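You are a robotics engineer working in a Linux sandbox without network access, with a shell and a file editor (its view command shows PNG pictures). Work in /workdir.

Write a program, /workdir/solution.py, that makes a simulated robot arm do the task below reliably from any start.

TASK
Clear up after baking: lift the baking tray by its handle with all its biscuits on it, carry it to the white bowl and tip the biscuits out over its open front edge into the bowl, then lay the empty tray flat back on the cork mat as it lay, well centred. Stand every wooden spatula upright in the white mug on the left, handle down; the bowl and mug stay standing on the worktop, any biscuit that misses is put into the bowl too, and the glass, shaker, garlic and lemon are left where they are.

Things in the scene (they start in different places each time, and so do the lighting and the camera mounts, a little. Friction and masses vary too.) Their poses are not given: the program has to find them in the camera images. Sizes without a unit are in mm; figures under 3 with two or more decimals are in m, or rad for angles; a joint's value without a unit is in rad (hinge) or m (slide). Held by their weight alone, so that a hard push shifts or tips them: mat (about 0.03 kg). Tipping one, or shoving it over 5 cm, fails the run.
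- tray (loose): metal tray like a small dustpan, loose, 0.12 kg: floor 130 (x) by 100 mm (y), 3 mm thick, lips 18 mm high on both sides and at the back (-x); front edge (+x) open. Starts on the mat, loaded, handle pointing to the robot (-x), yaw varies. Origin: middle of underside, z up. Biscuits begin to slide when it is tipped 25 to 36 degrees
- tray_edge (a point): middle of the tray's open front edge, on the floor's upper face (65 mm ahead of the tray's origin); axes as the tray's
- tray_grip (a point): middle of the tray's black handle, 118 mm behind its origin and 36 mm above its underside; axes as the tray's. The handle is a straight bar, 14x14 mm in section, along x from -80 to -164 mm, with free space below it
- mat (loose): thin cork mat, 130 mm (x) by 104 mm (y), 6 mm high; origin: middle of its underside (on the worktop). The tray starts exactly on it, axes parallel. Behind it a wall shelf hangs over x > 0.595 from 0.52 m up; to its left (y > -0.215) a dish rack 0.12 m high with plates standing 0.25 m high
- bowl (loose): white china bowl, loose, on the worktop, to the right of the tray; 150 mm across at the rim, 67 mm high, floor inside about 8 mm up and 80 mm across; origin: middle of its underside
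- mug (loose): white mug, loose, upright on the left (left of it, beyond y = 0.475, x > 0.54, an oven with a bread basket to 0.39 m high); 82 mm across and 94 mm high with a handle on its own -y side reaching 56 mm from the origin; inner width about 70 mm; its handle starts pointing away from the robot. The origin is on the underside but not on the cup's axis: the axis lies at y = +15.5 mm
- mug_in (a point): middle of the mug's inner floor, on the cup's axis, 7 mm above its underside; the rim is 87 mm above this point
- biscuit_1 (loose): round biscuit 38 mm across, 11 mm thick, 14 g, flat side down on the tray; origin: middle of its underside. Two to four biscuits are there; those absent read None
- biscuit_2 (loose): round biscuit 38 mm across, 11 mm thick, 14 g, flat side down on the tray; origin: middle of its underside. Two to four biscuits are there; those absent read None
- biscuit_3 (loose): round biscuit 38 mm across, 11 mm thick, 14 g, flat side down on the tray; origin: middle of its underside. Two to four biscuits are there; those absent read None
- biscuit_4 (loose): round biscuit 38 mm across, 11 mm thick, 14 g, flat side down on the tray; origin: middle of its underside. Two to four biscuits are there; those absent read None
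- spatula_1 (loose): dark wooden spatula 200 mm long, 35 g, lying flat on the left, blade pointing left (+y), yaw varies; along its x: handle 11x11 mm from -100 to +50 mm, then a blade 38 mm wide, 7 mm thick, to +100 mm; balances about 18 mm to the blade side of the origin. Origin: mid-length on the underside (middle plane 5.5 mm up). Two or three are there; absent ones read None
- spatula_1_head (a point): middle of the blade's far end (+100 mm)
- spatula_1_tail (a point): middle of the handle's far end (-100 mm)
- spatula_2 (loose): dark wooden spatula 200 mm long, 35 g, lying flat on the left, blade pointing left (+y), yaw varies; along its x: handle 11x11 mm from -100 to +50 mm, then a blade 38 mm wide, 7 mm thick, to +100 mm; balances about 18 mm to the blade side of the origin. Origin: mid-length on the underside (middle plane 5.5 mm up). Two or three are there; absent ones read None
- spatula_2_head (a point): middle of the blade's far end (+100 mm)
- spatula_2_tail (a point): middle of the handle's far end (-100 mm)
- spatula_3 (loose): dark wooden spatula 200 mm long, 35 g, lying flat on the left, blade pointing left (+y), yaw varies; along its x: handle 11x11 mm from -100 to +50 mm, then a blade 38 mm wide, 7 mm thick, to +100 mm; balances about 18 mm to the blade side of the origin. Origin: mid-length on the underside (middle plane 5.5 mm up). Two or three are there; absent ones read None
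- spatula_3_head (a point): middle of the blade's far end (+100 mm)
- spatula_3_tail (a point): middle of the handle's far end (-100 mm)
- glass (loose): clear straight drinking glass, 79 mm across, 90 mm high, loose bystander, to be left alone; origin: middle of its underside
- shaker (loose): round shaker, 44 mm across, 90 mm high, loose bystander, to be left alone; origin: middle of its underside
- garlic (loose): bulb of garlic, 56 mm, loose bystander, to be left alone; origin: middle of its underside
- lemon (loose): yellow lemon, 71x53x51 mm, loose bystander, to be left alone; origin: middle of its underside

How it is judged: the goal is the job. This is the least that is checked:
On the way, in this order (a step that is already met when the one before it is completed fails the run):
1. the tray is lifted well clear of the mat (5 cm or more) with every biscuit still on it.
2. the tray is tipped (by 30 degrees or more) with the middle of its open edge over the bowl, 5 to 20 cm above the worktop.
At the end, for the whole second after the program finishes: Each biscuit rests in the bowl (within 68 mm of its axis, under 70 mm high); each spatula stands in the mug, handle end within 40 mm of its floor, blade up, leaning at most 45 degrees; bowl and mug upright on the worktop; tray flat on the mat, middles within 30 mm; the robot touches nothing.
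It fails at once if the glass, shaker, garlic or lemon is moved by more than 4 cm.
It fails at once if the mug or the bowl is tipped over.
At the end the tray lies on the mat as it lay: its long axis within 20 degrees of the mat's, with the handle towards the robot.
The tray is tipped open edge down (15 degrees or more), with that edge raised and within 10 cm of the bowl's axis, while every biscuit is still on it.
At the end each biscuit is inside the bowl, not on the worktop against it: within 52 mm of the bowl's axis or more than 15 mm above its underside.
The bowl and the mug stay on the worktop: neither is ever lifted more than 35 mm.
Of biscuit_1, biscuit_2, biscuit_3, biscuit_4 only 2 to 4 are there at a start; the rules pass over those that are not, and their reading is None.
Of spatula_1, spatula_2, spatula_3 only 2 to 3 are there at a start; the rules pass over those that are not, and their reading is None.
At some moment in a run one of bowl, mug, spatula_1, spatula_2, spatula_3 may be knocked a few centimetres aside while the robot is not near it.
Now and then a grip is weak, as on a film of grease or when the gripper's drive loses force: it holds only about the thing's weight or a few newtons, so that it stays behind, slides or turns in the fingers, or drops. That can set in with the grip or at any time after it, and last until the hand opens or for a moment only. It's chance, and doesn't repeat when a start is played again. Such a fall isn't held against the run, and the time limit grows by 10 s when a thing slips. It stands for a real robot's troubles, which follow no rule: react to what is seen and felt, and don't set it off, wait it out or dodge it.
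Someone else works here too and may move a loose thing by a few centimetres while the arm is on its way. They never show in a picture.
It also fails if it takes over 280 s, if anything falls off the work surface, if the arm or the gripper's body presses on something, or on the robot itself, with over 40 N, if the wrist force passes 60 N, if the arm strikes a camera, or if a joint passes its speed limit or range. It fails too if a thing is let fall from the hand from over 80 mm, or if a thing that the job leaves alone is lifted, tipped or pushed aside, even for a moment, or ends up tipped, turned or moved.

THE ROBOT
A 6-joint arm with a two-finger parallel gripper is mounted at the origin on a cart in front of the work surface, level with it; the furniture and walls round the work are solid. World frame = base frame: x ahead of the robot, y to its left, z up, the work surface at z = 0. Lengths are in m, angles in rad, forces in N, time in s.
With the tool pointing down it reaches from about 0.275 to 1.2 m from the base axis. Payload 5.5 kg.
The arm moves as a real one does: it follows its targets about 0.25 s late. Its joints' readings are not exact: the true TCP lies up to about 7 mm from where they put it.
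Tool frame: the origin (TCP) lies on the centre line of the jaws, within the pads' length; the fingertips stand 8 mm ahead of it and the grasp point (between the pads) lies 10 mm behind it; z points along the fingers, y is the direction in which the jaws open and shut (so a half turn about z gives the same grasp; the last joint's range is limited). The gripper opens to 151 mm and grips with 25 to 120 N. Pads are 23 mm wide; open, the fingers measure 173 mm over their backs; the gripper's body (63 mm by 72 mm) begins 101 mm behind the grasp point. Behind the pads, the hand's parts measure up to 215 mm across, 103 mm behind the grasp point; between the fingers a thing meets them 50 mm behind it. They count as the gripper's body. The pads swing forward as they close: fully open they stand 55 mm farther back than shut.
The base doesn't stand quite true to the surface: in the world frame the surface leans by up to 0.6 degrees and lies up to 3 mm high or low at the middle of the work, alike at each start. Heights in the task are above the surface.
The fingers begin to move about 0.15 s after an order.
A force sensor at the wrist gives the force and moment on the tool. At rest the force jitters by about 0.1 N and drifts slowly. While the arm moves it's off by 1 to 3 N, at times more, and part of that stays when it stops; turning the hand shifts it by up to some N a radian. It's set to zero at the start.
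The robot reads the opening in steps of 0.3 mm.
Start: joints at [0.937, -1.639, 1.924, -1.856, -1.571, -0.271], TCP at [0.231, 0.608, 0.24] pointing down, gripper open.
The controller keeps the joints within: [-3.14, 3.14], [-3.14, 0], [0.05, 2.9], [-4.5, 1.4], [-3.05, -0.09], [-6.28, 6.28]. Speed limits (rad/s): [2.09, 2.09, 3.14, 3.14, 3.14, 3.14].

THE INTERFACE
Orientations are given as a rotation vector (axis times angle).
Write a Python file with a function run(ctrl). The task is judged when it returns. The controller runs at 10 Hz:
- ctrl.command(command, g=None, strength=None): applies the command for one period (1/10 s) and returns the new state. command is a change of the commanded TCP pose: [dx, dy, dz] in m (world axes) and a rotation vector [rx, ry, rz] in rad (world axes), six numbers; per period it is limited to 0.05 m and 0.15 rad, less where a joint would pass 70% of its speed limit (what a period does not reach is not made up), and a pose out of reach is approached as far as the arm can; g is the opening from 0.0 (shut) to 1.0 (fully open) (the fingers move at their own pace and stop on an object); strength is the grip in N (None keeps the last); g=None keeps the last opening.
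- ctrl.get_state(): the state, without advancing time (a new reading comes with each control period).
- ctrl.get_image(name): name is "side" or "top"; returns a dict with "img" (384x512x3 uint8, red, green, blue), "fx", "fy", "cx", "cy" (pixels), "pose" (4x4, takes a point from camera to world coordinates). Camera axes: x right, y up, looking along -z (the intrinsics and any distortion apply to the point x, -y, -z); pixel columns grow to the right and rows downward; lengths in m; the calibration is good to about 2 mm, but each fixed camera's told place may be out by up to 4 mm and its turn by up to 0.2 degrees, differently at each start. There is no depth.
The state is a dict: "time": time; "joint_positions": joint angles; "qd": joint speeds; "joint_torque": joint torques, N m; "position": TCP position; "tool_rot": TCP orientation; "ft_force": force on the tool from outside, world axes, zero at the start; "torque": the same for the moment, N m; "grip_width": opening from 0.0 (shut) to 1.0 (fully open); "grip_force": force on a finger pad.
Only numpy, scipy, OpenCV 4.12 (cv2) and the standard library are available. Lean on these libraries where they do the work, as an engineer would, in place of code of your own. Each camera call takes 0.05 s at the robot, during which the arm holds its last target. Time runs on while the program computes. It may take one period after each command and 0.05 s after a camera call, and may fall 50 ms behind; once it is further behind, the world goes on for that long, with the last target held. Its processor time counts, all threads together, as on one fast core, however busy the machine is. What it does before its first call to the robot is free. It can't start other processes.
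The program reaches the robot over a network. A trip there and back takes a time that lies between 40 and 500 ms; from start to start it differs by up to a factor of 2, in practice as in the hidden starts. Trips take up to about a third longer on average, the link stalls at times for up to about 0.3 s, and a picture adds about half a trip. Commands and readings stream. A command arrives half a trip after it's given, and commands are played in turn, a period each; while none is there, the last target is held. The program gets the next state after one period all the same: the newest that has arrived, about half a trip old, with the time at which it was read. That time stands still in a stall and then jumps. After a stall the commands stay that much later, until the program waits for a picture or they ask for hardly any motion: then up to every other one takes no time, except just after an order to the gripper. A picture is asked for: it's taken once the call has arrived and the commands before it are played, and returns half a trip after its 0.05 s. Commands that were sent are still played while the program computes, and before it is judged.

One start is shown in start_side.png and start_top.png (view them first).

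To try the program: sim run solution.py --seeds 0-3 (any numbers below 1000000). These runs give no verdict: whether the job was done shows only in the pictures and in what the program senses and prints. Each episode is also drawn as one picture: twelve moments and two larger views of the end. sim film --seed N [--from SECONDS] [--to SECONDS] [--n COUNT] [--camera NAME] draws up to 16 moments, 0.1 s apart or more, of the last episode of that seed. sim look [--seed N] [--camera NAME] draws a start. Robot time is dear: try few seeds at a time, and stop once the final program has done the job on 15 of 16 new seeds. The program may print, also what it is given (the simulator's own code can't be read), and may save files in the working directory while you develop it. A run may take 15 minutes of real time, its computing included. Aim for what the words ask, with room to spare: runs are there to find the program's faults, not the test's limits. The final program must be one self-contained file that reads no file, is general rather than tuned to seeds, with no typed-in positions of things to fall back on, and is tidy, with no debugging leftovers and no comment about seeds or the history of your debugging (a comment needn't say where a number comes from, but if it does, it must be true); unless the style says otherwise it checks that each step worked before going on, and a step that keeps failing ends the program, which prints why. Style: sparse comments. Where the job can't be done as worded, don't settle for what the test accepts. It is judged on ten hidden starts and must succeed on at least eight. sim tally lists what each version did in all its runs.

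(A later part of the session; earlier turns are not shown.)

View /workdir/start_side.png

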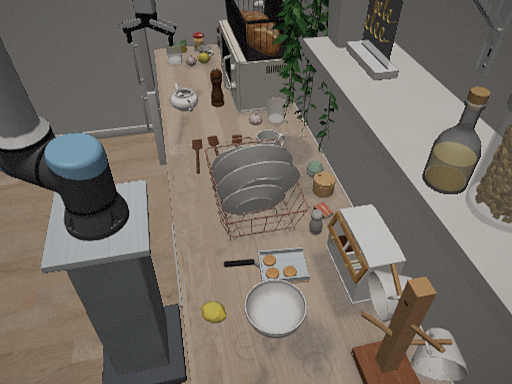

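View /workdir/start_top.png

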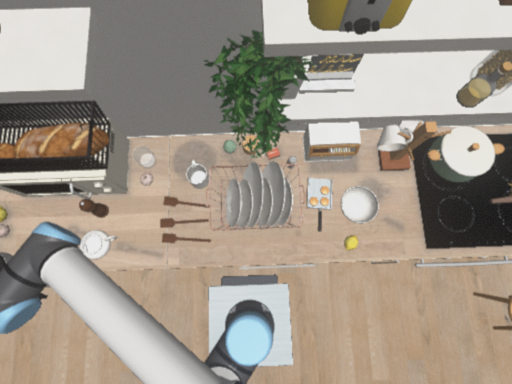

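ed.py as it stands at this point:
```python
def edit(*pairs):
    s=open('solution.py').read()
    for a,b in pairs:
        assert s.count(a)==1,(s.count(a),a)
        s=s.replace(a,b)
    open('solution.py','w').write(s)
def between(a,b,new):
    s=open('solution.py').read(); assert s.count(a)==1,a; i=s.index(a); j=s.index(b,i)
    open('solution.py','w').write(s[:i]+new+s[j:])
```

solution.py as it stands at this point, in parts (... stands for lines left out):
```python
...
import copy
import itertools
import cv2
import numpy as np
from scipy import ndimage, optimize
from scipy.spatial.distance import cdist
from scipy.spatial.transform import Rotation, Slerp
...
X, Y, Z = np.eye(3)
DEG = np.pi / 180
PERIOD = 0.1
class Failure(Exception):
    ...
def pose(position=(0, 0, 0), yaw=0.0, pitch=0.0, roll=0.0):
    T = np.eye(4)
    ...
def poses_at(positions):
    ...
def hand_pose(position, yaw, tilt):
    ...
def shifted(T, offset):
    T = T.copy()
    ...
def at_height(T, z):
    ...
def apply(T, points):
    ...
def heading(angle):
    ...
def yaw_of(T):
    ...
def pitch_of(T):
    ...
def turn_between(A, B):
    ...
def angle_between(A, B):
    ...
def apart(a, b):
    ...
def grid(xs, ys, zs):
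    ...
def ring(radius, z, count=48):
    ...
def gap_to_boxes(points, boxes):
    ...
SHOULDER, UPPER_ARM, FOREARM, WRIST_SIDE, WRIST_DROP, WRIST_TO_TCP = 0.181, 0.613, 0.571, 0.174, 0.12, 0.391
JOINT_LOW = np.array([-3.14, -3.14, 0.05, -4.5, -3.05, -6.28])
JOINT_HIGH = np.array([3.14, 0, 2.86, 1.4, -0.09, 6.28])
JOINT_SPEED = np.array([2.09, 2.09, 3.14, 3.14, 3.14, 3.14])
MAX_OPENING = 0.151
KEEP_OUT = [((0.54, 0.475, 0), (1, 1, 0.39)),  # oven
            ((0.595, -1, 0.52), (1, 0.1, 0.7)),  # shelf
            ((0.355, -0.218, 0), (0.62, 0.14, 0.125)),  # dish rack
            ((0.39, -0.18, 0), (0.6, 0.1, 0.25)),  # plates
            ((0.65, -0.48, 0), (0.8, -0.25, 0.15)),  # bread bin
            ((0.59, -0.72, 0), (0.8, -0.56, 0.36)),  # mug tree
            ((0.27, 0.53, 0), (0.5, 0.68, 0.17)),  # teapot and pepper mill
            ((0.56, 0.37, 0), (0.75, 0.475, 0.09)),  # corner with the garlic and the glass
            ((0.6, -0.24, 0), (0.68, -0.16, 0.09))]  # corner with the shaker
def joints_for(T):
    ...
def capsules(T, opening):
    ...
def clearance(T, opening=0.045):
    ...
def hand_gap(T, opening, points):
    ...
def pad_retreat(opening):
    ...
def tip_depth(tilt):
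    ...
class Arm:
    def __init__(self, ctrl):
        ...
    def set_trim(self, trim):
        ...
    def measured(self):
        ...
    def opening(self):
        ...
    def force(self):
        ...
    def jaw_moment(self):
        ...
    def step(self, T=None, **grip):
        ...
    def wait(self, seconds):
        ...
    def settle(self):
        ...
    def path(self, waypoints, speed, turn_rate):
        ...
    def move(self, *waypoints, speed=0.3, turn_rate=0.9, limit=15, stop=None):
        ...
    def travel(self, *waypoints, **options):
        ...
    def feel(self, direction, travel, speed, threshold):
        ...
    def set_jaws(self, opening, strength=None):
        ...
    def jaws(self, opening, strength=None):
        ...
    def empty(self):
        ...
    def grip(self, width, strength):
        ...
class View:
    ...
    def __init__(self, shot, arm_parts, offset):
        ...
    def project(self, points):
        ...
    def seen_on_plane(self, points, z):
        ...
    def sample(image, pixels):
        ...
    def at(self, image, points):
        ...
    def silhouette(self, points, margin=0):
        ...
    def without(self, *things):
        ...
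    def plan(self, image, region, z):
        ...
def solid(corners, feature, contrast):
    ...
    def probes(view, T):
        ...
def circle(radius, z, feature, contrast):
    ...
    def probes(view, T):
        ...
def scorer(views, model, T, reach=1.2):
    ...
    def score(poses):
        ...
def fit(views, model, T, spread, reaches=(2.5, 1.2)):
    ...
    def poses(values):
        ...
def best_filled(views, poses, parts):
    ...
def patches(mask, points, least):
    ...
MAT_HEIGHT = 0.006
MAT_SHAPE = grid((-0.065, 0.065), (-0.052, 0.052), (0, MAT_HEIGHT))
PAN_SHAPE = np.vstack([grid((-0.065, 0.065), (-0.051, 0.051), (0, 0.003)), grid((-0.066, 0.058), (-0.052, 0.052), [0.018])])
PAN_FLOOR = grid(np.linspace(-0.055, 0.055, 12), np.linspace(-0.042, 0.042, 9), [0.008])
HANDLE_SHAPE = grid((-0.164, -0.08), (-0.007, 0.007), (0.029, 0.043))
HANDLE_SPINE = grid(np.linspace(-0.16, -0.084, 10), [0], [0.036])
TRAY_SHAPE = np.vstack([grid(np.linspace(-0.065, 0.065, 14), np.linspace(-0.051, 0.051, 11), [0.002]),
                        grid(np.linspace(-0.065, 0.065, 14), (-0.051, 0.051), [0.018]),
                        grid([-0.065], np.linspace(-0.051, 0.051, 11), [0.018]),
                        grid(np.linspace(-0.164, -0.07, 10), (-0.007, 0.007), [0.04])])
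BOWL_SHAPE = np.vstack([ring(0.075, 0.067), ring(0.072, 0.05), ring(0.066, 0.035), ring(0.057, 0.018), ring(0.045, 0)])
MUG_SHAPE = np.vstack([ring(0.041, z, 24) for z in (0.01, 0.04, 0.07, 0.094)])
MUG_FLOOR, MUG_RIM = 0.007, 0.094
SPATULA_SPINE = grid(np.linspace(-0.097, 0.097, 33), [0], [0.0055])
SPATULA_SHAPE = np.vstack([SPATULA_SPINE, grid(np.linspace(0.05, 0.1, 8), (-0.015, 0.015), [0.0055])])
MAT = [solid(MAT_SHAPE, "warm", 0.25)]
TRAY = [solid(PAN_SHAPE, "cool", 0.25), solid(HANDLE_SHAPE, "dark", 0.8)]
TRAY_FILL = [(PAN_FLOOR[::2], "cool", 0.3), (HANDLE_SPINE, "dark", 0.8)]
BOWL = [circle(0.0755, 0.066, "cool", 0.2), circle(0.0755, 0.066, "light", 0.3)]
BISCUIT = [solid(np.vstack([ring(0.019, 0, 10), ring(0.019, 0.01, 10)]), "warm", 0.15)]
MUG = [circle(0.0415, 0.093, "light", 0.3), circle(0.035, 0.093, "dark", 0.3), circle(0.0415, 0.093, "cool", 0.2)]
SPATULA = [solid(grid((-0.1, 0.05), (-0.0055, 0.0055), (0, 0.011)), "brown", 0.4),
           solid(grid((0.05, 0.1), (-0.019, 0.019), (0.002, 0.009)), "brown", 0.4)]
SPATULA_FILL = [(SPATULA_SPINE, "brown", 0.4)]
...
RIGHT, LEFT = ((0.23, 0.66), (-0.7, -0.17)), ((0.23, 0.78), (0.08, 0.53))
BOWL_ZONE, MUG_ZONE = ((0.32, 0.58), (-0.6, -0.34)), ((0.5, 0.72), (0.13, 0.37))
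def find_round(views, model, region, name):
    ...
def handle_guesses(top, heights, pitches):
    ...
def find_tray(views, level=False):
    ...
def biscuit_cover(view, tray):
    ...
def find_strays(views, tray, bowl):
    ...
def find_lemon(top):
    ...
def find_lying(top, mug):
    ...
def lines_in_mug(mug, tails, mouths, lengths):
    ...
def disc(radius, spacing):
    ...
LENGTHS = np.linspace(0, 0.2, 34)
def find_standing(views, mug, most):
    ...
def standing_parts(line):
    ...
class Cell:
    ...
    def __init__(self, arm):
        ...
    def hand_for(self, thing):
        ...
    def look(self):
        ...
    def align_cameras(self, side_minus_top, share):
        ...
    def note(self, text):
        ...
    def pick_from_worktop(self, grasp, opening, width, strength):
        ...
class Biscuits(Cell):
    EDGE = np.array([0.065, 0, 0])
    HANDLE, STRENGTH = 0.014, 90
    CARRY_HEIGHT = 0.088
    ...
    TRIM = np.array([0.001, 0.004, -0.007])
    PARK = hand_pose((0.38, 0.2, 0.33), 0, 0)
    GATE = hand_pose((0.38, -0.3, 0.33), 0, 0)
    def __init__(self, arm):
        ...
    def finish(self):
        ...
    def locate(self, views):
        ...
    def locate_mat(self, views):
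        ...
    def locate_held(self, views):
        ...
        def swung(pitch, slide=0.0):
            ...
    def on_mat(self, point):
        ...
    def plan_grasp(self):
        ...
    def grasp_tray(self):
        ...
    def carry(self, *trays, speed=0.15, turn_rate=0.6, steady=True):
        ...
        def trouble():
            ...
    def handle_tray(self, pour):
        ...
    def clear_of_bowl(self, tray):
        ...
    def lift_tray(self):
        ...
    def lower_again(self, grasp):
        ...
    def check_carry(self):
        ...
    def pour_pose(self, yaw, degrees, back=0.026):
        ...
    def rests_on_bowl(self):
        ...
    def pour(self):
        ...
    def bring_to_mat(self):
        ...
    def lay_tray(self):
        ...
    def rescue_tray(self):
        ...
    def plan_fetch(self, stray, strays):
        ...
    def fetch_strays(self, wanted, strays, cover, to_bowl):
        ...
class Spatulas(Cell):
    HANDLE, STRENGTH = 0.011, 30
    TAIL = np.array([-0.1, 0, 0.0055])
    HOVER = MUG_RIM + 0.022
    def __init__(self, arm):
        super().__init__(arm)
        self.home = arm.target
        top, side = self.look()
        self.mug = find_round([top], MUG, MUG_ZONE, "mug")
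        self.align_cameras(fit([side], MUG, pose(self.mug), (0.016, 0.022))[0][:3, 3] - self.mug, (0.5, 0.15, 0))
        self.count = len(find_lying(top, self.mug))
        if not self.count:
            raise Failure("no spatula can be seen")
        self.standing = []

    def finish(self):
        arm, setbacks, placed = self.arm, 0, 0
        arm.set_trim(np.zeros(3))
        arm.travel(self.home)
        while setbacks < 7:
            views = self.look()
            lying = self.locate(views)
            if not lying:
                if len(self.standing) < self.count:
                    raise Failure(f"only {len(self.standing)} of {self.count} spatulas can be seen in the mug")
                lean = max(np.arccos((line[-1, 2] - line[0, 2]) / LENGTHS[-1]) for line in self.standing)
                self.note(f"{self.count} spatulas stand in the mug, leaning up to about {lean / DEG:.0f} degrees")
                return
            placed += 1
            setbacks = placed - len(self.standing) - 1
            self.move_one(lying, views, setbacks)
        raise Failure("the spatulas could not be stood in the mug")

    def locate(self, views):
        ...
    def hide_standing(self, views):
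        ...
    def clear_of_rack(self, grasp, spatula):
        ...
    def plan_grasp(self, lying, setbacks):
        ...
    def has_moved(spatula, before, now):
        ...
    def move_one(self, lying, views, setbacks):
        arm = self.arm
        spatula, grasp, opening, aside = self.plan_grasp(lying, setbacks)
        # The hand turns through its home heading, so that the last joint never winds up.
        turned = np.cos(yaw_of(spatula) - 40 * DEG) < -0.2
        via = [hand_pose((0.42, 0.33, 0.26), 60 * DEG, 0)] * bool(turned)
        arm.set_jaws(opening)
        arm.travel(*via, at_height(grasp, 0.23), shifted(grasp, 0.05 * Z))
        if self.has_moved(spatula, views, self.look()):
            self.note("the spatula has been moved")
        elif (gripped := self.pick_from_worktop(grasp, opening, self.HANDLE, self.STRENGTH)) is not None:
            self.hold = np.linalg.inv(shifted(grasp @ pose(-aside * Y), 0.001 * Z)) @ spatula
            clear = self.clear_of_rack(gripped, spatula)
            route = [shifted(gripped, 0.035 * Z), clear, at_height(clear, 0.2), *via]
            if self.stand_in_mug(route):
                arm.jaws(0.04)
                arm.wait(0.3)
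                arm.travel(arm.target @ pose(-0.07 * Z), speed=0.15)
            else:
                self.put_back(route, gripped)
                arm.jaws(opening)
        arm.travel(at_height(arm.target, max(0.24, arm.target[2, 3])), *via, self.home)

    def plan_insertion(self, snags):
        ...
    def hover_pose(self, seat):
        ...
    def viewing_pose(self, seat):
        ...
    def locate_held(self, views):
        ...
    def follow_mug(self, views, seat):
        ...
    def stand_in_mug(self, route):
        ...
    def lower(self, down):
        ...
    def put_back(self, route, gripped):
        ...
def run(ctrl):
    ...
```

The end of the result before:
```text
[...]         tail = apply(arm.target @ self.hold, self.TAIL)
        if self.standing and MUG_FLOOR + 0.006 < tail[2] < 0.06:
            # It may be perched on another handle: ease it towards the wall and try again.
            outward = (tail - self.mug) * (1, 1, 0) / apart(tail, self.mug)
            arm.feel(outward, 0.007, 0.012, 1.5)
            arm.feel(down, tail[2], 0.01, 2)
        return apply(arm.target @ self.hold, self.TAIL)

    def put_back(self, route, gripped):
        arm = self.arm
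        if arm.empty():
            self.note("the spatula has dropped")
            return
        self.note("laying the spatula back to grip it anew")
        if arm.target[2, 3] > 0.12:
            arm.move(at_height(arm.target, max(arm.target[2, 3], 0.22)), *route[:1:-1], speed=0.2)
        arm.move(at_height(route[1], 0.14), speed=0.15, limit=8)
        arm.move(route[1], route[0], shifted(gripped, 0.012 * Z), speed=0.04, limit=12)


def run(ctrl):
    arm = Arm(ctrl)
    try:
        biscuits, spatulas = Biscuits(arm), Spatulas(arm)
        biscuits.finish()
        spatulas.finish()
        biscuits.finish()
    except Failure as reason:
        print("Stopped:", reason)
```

```bash
cd /workdir; cat fin.py; cat t7.py; cat o; ls -t pics | head; python fin.py 201 206
```

View /workdir/b.png

```text
import cv2,sys,glob,os,numpy as np
I=[]
for s in sys.argv[1:]:
    f=max(glob.glob(f'pics/film_*_{s}.png'),key=os.path.getmtime);im=cv2.imread(f)[675:]
    c=[im[125:305,150:470],im[60:380,790:1020]]
    I.append(np.hstack([cv2.resize(c[0],(640,360),interpolation=cv2.INTER_CUBIC),cv2.resize(c[1],(259,360),interpolation=cv2.INTER_CUBIC)]));cv2.putText(I[-1],s,(4,20),0,.7,(0,255,255),2)
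if len(I)%2:I.append(I[0]*0)
cv2.imwrite('b.png',np.vstack([np.hstack(I[i:i+2]) for i in range(0,len(I),2)]))
from lg import *
I=[]
for n in sys.argv[1:]:
    log,sh=load(n);c=Fake(sh);arm=Arm(c);P=Spatulas(arm)
    ks=[i for i in range(6,len(sh),2) if np.linalg.norm(sh[i][2]['position']-sh[0][2]['position'])<.02][-2:]
    for i in ks:
        c.goto(arm,i);v=P.look();P.locate(v)
        print(n[-10:],i,[((l[0]-P.mug)*1e3,(l[-1]-P.mug)*1e3,round(np.degrees(np.arccos((l[-1,2]-l[0,2])/.2)))) for l in P.standing])
    for j in(0,1):
        u=v[j].project(P.mug+(.03,0,.11));sc=7;im=cv2.resize(sh[i+j][1]['img'],None,fx=sc,fy=sc,interpolation=cv2.INTER_CUBIC)
        for l in P.standing:
            for p in v[j].project(l[::3]): cv2.circle(im,tuple(((p+.5)*sc).astype(int).tolist()),2,(0,255,0),-1)
        for p in v[j].project(P.mug+ring(.038,.094,16)): cv2.circle(im,tuple(((p+.5)*sc).astype(int).tolist()),2,(255,0,0),-1)
        I.append(cv2.getRectSubPix(im,(440,440),tuple(map(float,u*sc))))
    F=pickle.load(open(n.replace('run_','fit_'),'rb'))
    for t,i,m,nv,A,B,sc in F:
        if m=='SPATULA' and nv==2:
            hold=np.linalg.inv(H(sh[i-1][2]))@B
            s=[s for d,g,s in log if s['time']>t and g and g>.2][0];T=H(s)@hold
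            print('   release',round(s['time']),'tail',(apply(T,P.TAIL)-P.mug)*1e3,'axis',T[:3,0]*100,'tilt',round(np.degrees(np.arccos(-H(s)[2,2]))))
while len(I)%4:I.append(I[0]*0)
cv2.imwrite('a.png',np.vstack([np.hstack(I[i:i+4]) for i in range(0,len(I),4)])[...,::-1])
seed 201: ran (128.32 s, 2.96 s of it while the program computed)
  peaks (forces smoothed over 0.04 s; joint_speed as a share of its limit): {'wrist_N': 24.89, 'joint_speed': 0.24}; upsets: ['spatula_1 knocked at 15.8 s']
  printed:
       plan tail [-16.   4.] mouth [16. -4.] standing []
       plan tail [ 0. 28.] mouth [12. 16.] standing [[[-30.0, 6.0], [26.0, -11.0]]]
       plan tail [-12. -24.] mouth [  4. -24.] standing [[[-30.0, 6.0], [26.0, -11.0]], [[-12.0, 12.0], [32.0, 3.0]]]
     92.4 s: the spatula was stopped 86 mm up
       plan tail [-20. -16.] mouth [ -8. -20.] standing [[[-30.0, 6.0], [26.0, -11.0]], [[-12.0, 12.0], [32.0, 3.0]]]
    104.8 s: the spatula was stopped 39 mm up
       plan tail [ 0. 28.] mouth [12. 20.] standing [[[-30.0, 6.0], [26.0, -11.0]], [[-12.0, 12.0], [32.0, 3.0]]]
    126.1 s: 3 spatulas stand in the mug, leaning up to about 35 degrees
    data/run_1799225395208.pkl
seed 206: ran (103.82 s, 2.62 s of it while the program computed)
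  peaks (forces smoothed over 0.04 s; joint_speed as a share of its limit): {'wrist_N': 14.22, 'joint_speed': 0.26}; upsets: ['spatula_1 knocked at 65.8 s']
  printed:
       plan tail [-16.   4.] mouth [16. -4.] standing []
       plan tail [ 0. 28.] mouth [12. 16.] standing [[[-24.0, 6.0], [24.0, -10.0]]]
       plan tail [4. 4.] mouth [20.  8.] standing [[[-30.0, 0.0], [27.0, -15.0]], [[0.0, 30.0], [-32.0, -17.0]]]
    Stopped: only 2 of 3 spatulas can be seen in the mug
    data/run_1799225353292.pkl
seed 201 drawn, picture: /workdir/pics/film_75_201.png
seed 206 drawn, picture: /workdir/pics/film_75_206.png
2 run
film_75_206.png
film_75_201.png
part_3_201.png
film_73_207.png
film_73_206.png
film_73_205.png
film_73_204.png
film_73_203.png
film_73_202.png
film_73_201.png
```

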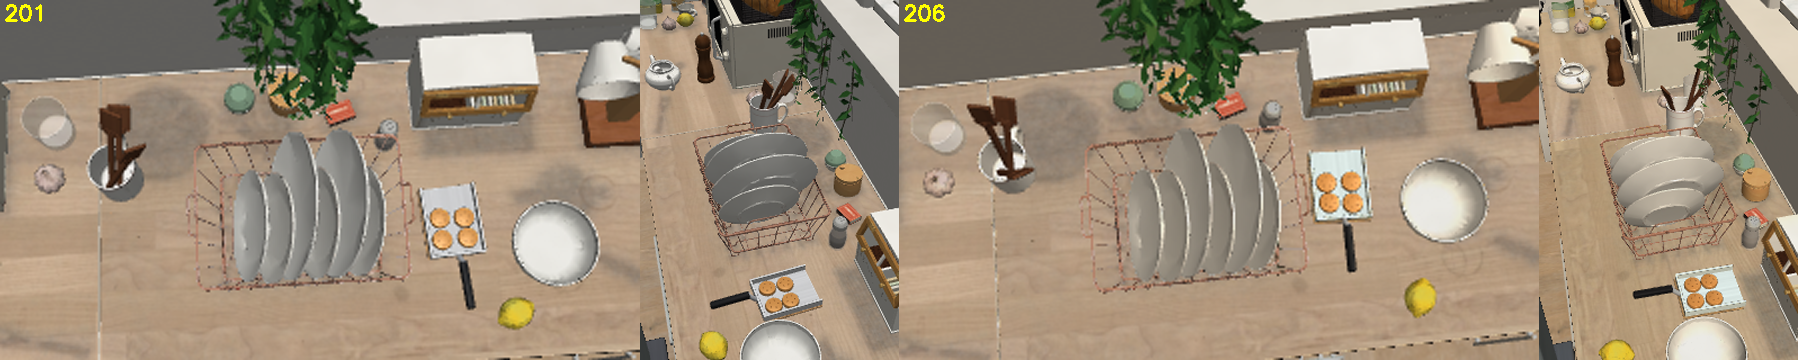

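```bash
cd /workdir; cat > e.py <<'EOF'
from ed import *
edit(('''                if len(self.standing) < self.count:
                    raise Failure(f"only {len(self.standing)} of {self.count} spatulas can be seen in the mug")
''','''                # In a tight bundle one may be hidden; that is accepted if each was felt to seat in the mug.
                if len(self.standing) < max(1, self.count - (self.seated >= self.count)):
                    raise Failure(f"only {len(self.standing)} of {self.count} spatulas can be seen in the mug")
'''),
('''                self.note(f"{self.count} spatulas stand in the mug, leaning up to about {lean / DEG:.0f} degrees")
''','''                self.note(f"no spatula left lying; {len(self.standing)} of {self.count} seen in the mug, "
                          f"leaning up to about {lean / DEG:.0f} degrees")
'''),
('''            raise Failure("no spatula can be seen")
        self.standing = []
''','''            raise Failure("no spatula can be seen")
        self.standing, self.seated = [], 0
'''),
('''            if self.stand_in_mug(route):
''','''            if self.stand_in_mug(route):
                self.seated += not arm.empty()
'''))
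EOF
python e.py; awk 'length>125' solution.py | wc -l; python -m pyflakes solution.py 2>&1 | head; sim run solution.py --seeds 300-307
```

```text
0
seed 300: ran (163.47 s, 3.53 s of it while the program computed)
  peaks (forces smoothed over 0.04 s; joint_speed as a share of its limit): {'wrist_N': 22.22, 'joint_speed': 0.39}; upsets: ['bowl was moved 15 mm at 6.7 s']
  printed:
     25.2 s: tray tipped
     43.0 s: biscuits in the bowl, tray on the mat (1 mm off centre)
     92.1 s: the spatula has dropped
    161.1 s: no spatula left lying; 3 of 3 seen in the mug, leaning up to about 33 degrees
    161.1 s: biscuits in the bowl, tray on the mat (7 mm off centre)
seed 301: ran (158.74 s, 3.17 s of it while the program computed)
  peaks (forces smoothed over 0.04 s; joint_speed as a share of its limit): {'wrist_N': 19.74, 'joint_speed': 0.39}; upsets: ['bowl was moved 23 mm at 7.1 s']
  printed:
     26.4 s: tray tipped
     45.1 s: biscuits in the bowl, tray on the mat (1 mm off centre)
    136.1 s: the spatula was stopped 88 mm up
    155.9 s: no spatula left lying; 3 of 3 seen in the mug, leaning up to about 33 degrees
    155.9 s: biscuits in the bowl, tray on the mat (2 mm off centre)
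seed 302: ran (154.29 s, 2.63 s of it while the program computed)
  peaks (forces smoothed over 0.04 s; joint_speed as a share of its limit): {'wrist_N': 18.36, 'joint_speed': 0.39}; upsets: ['bowl was moved 35 mm at 6.9 s']
  printed:
     25.6 s: tray tipped
     44.4 s: biscuits in the bowl, tray on the mat (2 mm off centre)
    151.7 s: no spatula left lying; 2 of 3 seen in the mug, leaning up to about 28 degrees
    151.7 s: biscuits in the bowl, tray on the mat (6 mm off centre)
seed 303: ran (125.45 s, 2.33 s of it while the program computed)
  peaks (forces smoothed over 0.04 s; joint_speed as a share of its limit): {'wrist_N': 18.99, 'joint_speed': 0.39}; upsets: ['spatula_2 knocked at 47.9 s']
  printed:
     12.5 s: poor grip on the tray: 14 mm, 5 N
     39.1 s: tray tipped
     57.0 s: biscuits in the bowl, tray on the mat (1 mm off centre)
    122.8 s: no spatula left lying; 2 of 2 seen in the mug, leaning up to about 36 degrees
    122.8 s: biscuits in the bowl, tray on the mat (2 mm off centre)
seed 304: ran (113.52 s, 2.26 s of it while the program computed)
  peaks (forces smoothed over 0.04 s; joint_speed as a share of its limit): {'wrist_N': 14.44, 'joint_speed': 0.39}
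  printed:
     25.6 s: tray tipped
     43.3 s: biscuits in the bowl, tray on the mat (1 mm off centre)
    111.1 s: no spatula left lying; 2 of 2 seen in the mug, leaning up to about 35 degrees
    111.1 s: biscuits in the bowl, tray on the mat (1 mm off centre)
seed 305: ran (154.02 s, 2.64 s of it while the program computed)
  peaks (forces smoothed over 0.04 s; joint_speed as a share of its limit): {'wrist_N': 23.38, 'joint_speed': 0.39}; upsets: ['bowl was moved 32 mm at 7.0 s', 'mug knocked at 15.7 s']
  printed:
     26.6 s: tray tipped
     45.3 s: biscuits in the bowl, tray on the mat (1 mm off centre)
    151.3 s: no spatula left lying; 3 of 3 seen in the mug, leaning up to about 33 degrees
    151.3 s: biscuits in the bowl, tray on the mat (5 mm off centre)
seed 306: ran (151.83 s, 2.94 s of it while the program computed)
  peaks (forces smoothed over 0.04 s; joint_speed as a share of its limit): {'wrist_N': 21.4, 'joint_speed': 0.39}; upsets: ['bowl was moved 31 mm at 7.1 s']
  printed:
     26.6 s: tray tipped
     45.2 s: biscuits in the bowl, tray on the mat (1 mm off centre)
    149.1 s: no spatula left lying; 3 of 3 seen in the mug, leaning up to about 36 degrees
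    149.1 s: biscuits in the bowl, tray on the mat (2 mm off centre)
seed 307: ran (131.72 s, 2.66 s of it while the program computed)
  peaks (forces smoothed over 0.04 s; joint_speed as a share of its limit): {'wrist_N': 17.94, 'joint_speed': 0.39}
  printed:
     13.5 s: poor grip on the tray: 14 mm, 5 N
     41.4 s: tray tipped
     60.1 s: biscuits in the bowl, tray on the mat (1 mm off centre)
    129.2 s: no spatula left lying; 2 of 2 seen in the mug, leaning up to about 39 degrees
    129.2 s: biscuits in the bowl, tray on the mat (1 mm off centre)
seed 300 drawn, picture: /workdir/pics/film_83_300.png
seed 301 drawn, picture: /workdir/pics/film_83_301.png
seed 302 drawn, picture: /workdir/pics/film_83_302.png
seed 303 drawn, picture: /workdir/pics/film_83_303.png
seed 304 drawn, picture: /workdir/pics/film_83_304.png
seed 305 drawn, picture: /workdir/pics/film_83_305.png
seed 306 drawn, picture: /workdir/pics/film_83_306.png
seed 307 drawn, picture: /workdir/pics/film_83_307.png
8 run
```

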